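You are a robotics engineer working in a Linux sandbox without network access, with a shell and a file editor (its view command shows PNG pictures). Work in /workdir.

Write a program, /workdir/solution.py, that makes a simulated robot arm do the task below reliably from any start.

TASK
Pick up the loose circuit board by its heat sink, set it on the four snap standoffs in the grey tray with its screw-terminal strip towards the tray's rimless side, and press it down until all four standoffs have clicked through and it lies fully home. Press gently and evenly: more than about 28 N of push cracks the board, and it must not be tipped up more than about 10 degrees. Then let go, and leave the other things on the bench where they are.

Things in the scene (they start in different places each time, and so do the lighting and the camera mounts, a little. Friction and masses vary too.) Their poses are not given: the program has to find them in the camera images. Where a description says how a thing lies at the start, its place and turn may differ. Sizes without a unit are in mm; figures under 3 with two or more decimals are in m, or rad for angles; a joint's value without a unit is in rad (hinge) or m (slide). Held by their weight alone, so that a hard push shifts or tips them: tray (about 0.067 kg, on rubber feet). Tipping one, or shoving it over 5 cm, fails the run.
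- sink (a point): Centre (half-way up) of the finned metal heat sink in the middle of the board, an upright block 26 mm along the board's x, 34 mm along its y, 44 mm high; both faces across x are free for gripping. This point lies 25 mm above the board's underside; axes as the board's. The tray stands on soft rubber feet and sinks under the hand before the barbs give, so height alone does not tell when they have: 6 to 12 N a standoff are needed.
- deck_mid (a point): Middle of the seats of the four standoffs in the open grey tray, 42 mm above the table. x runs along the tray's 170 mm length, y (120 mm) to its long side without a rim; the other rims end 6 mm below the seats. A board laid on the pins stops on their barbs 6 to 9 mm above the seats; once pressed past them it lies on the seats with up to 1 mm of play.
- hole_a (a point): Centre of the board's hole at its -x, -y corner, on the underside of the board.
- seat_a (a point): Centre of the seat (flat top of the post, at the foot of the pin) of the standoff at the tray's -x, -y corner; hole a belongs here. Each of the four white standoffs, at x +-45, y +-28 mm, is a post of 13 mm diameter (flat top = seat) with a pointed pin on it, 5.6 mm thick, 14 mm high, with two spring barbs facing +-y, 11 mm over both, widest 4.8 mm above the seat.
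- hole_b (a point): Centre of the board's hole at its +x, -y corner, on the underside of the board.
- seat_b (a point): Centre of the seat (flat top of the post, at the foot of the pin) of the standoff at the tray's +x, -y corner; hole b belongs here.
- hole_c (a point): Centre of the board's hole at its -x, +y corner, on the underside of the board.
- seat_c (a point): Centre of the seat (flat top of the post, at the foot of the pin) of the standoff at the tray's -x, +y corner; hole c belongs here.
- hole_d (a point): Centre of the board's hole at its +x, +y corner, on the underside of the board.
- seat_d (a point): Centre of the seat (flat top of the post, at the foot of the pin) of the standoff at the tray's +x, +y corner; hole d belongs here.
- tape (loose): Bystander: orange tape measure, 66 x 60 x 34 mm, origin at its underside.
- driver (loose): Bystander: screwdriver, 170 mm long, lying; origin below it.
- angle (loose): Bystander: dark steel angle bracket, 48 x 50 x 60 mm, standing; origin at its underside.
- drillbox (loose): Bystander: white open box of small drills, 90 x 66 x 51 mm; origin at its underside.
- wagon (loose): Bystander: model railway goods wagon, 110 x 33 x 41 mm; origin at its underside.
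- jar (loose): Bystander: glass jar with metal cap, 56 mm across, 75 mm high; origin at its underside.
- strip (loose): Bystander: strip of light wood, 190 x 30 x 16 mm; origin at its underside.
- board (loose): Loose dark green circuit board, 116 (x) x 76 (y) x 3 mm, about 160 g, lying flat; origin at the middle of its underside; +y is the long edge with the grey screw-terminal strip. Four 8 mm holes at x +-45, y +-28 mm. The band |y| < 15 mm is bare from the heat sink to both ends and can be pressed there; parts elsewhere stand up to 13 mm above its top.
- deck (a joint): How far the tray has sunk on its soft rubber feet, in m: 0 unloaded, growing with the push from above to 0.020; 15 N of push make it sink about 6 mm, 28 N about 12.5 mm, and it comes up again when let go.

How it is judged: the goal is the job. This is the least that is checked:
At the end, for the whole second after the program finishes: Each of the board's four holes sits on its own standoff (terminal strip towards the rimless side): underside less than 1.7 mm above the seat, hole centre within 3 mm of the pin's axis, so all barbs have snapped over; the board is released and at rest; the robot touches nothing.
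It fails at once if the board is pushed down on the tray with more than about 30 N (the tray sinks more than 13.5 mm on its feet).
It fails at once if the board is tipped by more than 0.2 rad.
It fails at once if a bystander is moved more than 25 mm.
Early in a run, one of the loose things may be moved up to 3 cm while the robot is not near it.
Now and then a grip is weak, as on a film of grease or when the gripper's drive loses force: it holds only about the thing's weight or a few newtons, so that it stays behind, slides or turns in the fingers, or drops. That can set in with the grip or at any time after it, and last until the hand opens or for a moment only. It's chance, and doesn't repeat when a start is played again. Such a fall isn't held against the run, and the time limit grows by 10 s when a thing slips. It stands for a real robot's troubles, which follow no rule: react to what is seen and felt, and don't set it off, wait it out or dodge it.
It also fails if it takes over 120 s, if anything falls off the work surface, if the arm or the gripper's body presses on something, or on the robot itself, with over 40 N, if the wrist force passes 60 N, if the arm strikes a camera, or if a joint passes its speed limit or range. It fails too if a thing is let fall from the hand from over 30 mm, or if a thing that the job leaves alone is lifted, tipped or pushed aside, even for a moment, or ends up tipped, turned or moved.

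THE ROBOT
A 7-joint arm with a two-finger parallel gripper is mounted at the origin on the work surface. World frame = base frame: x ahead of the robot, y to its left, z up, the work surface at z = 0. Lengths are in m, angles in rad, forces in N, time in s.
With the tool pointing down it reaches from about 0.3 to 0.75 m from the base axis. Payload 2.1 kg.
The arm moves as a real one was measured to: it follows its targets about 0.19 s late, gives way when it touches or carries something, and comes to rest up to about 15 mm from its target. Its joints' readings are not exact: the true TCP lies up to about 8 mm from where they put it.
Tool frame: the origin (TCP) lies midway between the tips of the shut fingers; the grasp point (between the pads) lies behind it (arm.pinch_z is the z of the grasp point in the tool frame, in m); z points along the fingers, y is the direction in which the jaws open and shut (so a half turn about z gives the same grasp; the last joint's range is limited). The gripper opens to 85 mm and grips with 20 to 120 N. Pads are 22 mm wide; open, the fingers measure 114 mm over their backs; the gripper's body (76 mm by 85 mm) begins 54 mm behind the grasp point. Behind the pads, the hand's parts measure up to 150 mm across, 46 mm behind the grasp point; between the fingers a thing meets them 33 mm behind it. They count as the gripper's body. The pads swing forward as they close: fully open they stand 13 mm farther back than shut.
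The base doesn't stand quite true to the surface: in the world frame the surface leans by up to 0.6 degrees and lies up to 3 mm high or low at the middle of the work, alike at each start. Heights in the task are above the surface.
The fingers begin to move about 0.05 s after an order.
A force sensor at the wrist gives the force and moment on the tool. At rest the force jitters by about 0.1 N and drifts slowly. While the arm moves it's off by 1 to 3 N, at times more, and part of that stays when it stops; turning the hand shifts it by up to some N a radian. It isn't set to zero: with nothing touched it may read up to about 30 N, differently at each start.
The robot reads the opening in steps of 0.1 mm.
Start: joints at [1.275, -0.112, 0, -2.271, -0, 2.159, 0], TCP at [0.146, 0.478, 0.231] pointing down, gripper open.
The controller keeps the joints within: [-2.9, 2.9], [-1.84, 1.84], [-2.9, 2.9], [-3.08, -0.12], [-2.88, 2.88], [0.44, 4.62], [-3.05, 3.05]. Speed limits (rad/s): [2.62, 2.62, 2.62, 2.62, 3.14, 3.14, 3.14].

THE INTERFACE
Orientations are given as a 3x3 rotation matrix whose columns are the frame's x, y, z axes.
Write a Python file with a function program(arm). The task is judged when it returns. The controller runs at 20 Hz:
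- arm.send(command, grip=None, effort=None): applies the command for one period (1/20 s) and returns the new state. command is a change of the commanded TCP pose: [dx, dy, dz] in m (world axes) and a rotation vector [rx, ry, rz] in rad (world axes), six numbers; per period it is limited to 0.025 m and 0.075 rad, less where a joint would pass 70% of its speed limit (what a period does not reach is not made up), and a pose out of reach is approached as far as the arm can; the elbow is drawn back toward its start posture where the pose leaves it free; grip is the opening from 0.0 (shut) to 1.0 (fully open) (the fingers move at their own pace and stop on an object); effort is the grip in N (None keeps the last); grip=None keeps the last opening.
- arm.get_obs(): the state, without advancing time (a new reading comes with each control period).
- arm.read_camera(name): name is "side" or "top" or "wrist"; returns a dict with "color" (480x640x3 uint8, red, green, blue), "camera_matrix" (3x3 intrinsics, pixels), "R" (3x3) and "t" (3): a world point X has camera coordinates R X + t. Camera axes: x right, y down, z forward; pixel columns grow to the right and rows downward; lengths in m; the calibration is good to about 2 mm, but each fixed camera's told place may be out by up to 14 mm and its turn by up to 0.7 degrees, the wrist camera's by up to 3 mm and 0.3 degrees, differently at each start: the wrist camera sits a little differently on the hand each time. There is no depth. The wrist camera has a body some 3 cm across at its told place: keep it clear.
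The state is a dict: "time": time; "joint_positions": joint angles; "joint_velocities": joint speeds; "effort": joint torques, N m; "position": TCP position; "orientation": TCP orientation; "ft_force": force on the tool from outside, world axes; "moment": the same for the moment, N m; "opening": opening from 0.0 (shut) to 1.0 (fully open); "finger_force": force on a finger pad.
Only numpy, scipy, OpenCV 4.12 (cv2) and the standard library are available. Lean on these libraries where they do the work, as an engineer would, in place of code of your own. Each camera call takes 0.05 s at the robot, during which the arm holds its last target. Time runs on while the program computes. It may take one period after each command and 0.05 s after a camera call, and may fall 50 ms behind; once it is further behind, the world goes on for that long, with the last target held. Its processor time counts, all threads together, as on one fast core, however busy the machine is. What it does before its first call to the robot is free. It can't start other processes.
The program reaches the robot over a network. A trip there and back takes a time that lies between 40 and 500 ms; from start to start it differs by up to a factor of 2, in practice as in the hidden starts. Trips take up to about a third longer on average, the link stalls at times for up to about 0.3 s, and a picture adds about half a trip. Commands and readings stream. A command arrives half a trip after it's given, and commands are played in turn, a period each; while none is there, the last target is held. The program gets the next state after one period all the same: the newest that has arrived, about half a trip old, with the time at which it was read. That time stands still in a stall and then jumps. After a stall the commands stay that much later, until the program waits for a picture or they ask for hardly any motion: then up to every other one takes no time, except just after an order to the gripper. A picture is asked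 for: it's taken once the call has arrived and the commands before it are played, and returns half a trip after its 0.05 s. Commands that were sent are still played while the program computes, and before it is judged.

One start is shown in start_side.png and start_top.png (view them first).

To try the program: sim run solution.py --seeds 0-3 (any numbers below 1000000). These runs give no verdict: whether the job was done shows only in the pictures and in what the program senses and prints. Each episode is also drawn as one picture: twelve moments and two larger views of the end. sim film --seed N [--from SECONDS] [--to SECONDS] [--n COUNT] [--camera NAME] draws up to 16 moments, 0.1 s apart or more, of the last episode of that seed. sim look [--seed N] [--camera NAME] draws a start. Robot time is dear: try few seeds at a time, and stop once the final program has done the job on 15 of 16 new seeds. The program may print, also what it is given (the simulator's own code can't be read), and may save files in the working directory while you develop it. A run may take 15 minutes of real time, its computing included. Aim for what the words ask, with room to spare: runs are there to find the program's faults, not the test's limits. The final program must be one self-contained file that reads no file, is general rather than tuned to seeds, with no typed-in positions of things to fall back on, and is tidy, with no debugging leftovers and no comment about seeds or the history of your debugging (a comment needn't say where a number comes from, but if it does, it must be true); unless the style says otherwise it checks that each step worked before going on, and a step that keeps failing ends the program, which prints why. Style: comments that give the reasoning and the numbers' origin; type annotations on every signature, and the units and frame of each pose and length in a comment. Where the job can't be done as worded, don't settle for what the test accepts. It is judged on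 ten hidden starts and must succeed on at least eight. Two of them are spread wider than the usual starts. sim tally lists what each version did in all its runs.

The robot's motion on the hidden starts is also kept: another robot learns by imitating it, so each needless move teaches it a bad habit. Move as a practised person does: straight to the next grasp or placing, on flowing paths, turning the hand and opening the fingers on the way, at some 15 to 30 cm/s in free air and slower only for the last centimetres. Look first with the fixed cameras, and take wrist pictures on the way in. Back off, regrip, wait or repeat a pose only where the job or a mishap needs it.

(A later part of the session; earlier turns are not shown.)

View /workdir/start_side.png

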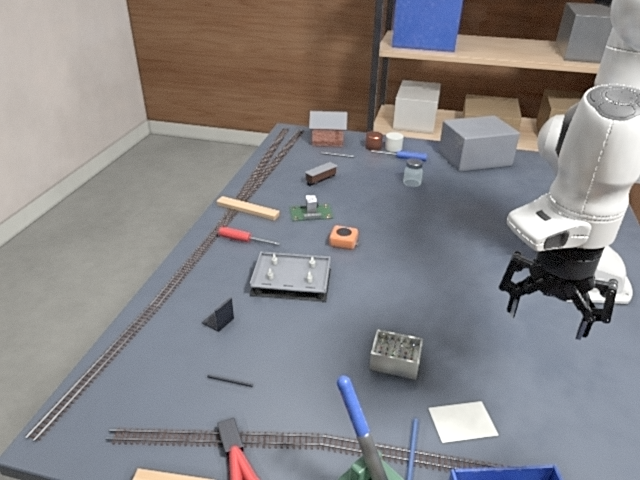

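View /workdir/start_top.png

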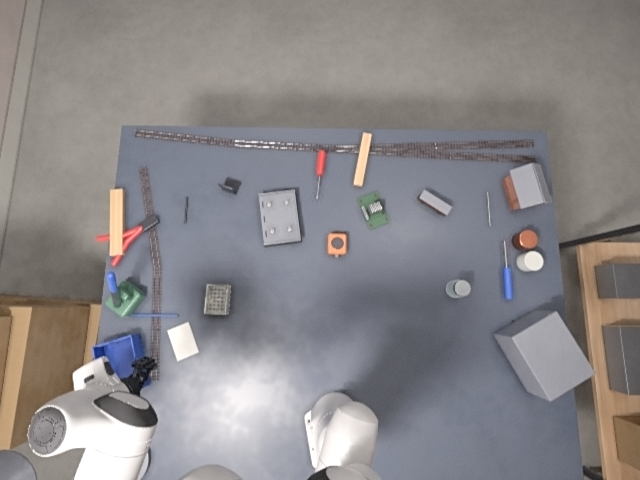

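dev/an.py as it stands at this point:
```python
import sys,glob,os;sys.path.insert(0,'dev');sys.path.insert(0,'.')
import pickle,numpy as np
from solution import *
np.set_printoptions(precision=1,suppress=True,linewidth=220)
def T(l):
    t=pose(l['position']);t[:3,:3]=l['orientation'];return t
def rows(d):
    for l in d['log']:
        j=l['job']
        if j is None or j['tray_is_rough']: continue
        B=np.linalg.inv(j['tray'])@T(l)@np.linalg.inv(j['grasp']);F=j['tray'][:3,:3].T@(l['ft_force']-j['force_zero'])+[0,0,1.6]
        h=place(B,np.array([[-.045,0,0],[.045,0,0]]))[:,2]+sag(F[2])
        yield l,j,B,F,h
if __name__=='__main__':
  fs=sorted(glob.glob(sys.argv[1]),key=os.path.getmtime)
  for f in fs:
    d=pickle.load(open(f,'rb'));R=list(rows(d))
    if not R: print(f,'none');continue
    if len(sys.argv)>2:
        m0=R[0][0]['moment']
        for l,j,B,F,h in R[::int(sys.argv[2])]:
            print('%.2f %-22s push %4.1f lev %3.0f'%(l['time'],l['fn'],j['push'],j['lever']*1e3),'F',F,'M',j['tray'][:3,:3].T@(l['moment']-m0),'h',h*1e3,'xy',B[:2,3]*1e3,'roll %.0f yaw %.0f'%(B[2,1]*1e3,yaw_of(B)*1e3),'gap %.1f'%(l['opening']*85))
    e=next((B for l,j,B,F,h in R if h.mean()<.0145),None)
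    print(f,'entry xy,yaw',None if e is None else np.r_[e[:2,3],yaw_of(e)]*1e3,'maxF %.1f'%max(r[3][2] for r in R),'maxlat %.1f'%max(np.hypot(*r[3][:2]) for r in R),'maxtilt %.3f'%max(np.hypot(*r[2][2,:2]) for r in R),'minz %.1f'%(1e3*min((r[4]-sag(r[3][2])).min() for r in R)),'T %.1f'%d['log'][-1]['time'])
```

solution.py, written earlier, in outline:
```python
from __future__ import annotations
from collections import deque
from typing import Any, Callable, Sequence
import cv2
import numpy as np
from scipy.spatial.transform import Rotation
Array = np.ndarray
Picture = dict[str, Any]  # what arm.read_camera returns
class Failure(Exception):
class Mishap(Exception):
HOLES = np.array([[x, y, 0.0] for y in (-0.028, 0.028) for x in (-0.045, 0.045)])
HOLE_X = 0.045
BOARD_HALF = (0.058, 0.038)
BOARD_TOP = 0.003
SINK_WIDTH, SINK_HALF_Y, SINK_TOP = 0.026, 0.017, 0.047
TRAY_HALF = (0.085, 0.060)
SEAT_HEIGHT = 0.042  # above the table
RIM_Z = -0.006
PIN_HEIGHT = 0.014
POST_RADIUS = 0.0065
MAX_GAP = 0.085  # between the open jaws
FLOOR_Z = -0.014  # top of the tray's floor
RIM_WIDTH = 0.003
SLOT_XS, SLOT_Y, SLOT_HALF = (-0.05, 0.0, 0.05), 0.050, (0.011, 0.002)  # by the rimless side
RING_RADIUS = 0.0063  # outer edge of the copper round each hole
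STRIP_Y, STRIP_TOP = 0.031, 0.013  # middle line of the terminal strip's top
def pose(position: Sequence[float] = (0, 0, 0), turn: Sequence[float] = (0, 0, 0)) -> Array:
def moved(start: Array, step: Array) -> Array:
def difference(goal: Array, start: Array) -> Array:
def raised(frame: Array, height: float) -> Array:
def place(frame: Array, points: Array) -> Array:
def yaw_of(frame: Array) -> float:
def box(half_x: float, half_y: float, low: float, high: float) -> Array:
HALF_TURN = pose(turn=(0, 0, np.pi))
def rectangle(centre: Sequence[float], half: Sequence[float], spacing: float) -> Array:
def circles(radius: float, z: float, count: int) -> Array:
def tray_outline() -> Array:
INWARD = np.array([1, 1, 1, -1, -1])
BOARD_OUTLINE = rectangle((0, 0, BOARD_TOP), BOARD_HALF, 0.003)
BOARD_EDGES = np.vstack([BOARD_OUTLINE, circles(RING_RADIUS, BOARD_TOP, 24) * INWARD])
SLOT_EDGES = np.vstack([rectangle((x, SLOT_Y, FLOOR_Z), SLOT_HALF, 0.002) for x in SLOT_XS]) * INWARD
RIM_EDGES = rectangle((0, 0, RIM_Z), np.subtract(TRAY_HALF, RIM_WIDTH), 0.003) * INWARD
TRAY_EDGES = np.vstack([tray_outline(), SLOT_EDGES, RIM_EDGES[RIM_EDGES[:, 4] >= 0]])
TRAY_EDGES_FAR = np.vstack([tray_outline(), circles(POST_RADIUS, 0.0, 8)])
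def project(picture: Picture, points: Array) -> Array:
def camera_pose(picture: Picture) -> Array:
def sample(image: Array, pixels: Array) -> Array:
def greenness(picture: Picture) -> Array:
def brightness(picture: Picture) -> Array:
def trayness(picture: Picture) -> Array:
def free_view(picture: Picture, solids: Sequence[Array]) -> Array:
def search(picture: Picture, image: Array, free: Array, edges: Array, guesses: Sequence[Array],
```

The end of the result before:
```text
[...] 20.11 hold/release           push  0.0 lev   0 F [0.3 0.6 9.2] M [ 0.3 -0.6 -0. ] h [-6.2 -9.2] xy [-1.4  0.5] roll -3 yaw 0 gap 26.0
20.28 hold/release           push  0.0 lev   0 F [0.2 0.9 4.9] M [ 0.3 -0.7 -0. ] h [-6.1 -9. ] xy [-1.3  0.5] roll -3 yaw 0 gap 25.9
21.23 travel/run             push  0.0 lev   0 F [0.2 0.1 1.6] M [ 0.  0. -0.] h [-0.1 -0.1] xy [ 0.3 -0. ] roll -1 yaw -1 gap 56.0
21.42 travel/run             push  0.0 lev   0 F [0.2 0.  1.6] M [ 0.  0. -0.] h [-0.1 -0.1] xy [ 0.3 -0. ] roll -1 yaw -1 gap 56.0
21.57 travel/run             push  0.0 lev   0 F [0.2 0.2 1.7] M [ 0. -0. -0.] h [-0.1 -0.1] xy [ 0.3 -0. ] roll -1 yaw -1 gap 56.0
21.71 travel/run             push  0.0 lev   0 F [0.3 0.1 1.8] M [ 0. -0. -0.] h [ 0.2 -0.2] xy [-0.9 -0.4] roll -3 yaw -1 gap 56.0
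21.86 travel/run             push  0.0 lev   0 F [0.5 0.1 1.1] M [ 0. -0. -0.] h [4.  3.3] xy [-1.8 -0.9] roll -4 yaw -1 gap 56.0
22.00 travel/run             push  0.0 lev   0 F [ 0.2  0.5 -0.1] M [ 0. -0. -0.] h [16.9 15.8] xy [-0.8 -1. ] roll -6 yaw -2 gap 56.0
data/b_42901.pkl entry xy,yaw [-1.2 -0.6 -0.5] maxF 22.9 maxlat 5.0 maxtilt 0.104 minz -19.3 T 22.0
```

```bash
cd /workdir; cat > dev/id5.py <<'E'
import sys,glob,pickle;sys.path.insert(0,'.');sys.path.insert(0,'dev')
from solution import *
from scipy.optimize import least_squares
np.set_printoptions(precision=2,suppress=True,linewidth=220)
Q0=np.array([1.275,-.112,0,-2.271,0,2.159,0])
DQ=np.array([4,6,5,5,3,2,1.]);DX=np.repeat([37,2],3)
def prep(f):
    d=pickle.load(open(f,'rb'));L=d['log']
    n=next(i for i,l in enumerate(L) if l['fn'].startswith('lean/press')) ;L=L[:n-3]
    tg=pose(np.zeros(3));tg=jacobians(Q0)[0];q=Q0.copy();qc=[]
    for l in L:
        tg=moved(tg,l['cmd'])
        for it in range(3):
            r,J,_=jacobians(q);Jp=np.linalg.pinv(J);pull=ELBOW_PULL*(Q0-q)*(it==0);q=q+pull+Jp@(difference(tg,r)-J@pull)
        qc.append(q)
    cuts=sorted({0,len(L)}|{p['i'] for p in d['pics'] if p['i']<len(L)})
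    t=np.array([l['time'] for l in L]);qm=np.array([l['joint_positions'] for l in L]);v=np.array([l['joint_velocities'] for l in L])
    held=np.array([l['load'][2]>1 or l['fn'].startswith('lean') for l in L])
    # time line with pauses
    seq=[];T=[];seg=[]
    for k,(a,b) in enumerate(zip(cuts,cuts[1:])):
        t0=np.median(t[a:b]-.05*np.arange(b-a))
        if k:
            m=8;seq+=[a-1]*m;T+=list(np.linspace(T[-1],t0,m+2)[1:-1]);seg+=[k-1]*m
        seq+=list(range(a,b));T+=list(t0+.05*np.arange(b-a));seg+=[k]*(b-a)
    qc=np.array(qc)[seq];Js=[jacobians(x) for x in qc]
    K=np.array([np.diag(JOINT_SPRING)+j[2].T*FLANGE_SPRING@j[2] for j in Js]);Di=np.array([np.linalg.inv(np.diag(DQ)+j[2].T*DX@j[2]) for j in Js])
    Jm=np.array([jacobians(x)[1] for x in qm]);sp=np.linalg.norm(np.einsum('nij,nj->ni',Jm,v)[:,:3],axis=1)
    ok=(sp<.03)&(np.arange(len(L))>cuts[1]-1)&np.array([l['opening']>.6 or l['position'][2]>.06 for l in L])
    return dict(qc=qc,K=K,Di=Di,Jz=np.array([j[1][2] for j in Js]),Jfz=np.array([j[2][2] for j in Js]),held=held[seq],T=np.array(T),seg=np.array(seg),t=t[ok],qm=qm[ok],Jm=Jm[ok],f=f,fn=[l['fn'] for l,o in zip(L,ok) if o])
def sim(r,X):  # X: (m,params) batch
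    q=np.tile(Q0,(len(X),1));tf=np.zeros_like(q);f=X[:,:7];out=[]
    for i in range(len(r['qc'])):
        Di=r['Di'][i];b=X[:,7:14]-X[:,14:15]*r['Jfz'][i]-r['held'][i]*X[:,15:16]*r['Jz'][i]
        for s in range(2):
            t=(r['qc'][i]-q)@r['K'][i]+b
            for it in range(5):
                for j in range(7): tf[:,j]=np.clip(tf[:,j]+((t-tf)@Di[j])/Di[j,j],-f[:,j],f[:,j])
            q=q+(t-tf)@Di*.025
        out.append(q)
    return np.array(out)
def res(r,X,dl=None):
    s=sim(r,X);best=None
    for d in ([r['dl']] if 'dl' in r else np.arange(.2,.9,.03)):
        e=np.array([np.einsum('nij,nj->ni',r['Jm'],np.array([np.interp(r['t'],r['T']+d,s[:,m,j]) for j in range(7)]).T-r['qm'])*[1e3,1e3,500,100,100,100] for m in range(len(X))])
        if best is None or np.abs(e).sum()<best[0]: best=(np.abs(e).sum(),d,e)
    r['dl']=best[1];return best[2]
if __name__=='__main__':
  RS=[prep(f) for g in sys.argv[1:] for f in sorted(glob.glob(g))]
  x0=np.r_[FRICTION,BIAS,globals().get('EXTRA_WEIGHT',0),1.6];x=x0.copy()
  def rep(x):
    for r in RS:
        e=res(r,x[None])[0];print(r['f'],round(r['dl'],2),len(e),'rms',np.sqrt((e**2).mean(0)),'last',e[-8:].mean(0))
  rep(x)
  for it in range(8):
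    X=np.vstack([x,x+.03*np.eye(16)]);E=np.concatenate([res(r,X).reshape(17,-1) for r in RS],1);w=1/np.sqrt(1+(E[0]/.7)**2)
    A=((E[1:]-E[0])/.03*w).T;lam=np.r_[np.ones(14)*3,1,1]
    x=x+.8*np.linalg.lstsq(np.vstack([A,np.diag(lam)]),np.r_[-E[0]*w,lam*(x0-x)],rcond=None)[0]
  print(x);rep(x)
E
time python3 dev/id5.py 'data/b_*' 
python3 - <<'E'
import sys;sys.path.insert(0,'dev')
from an import *
A=[];b=[]
for f in ('data/b_96152.pkl','data/b_11107.pkl'):
    R=list(rows(pickle.load(open(f,'rb'))));m0=[r for r in R if r[0]['fn']=='travel/lower'][0][0]['moment']
    for l,j,B,F,h in R:
        if h[0]>.0088 and h[1]<.0075 and F[2]>4:
            M=j['tray'][:3,:3].T@(l['moment']-m0);th=(h[0]-h[1])/.09
            A.append([-F[0],F[2]*th,-F[2]]);b.append(M[1])
x=np.linalg.lstsq(A,b,rcond=None)[0];print(x*1e3,np.std(A@x-b),len(b))
E
```

```text
data/b_11107.pkl 0.47 65 rms [0.46 0.75 0.82 0.3  0.18 0.09] last [ 0.61 -0.33 -0.25 -0.39 -0.18  0.08]
data/b_42901.pkl 0.44 54 rms [2.2  1.94 1.23 0.15 0.59 0.15] last [ 1.18  0.78 -0.46  0.11 -0.72  0.07]
data/b_96152.pkl 0.41 53 rms [0.86 1.03 0.93 0.32 0.14 0.38] last [ 0.5  -1.25 -0.28 -0.37 -0.13  0.04]
[ 0.87  1.03  0.81  0.54  0.95  0.72  0.3  -0.3   0.87  0.5  -0.48 -0.21 -0.11  0.02  0.82  1.68]
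data/b_11107.pkl 0.47 65 rms [0.42 0.46 0.54 0.08 0.13 0.12] last [-0.27  0.35 -1.16 -0.04  0.07  0.08]
data/b_42901.pkl 0.44 54 rms [1.7  1.87 0.9  0.23 0.25 0.16] last [ 0.03  0.43 -1.29  0.28 -0.29  0.01]
data/b_96152.pkl 0.41 53 rms [0.84 0.59 0.68 0.11 0.13 0.15] last [-0.24 -0.25 -1.14  0.01  0.01  0.03]
[243.4 263.6  49.2] 0.09555520991808539 72

real	0m3.504s
user	0m6.444s
sys	0m0.075s
```

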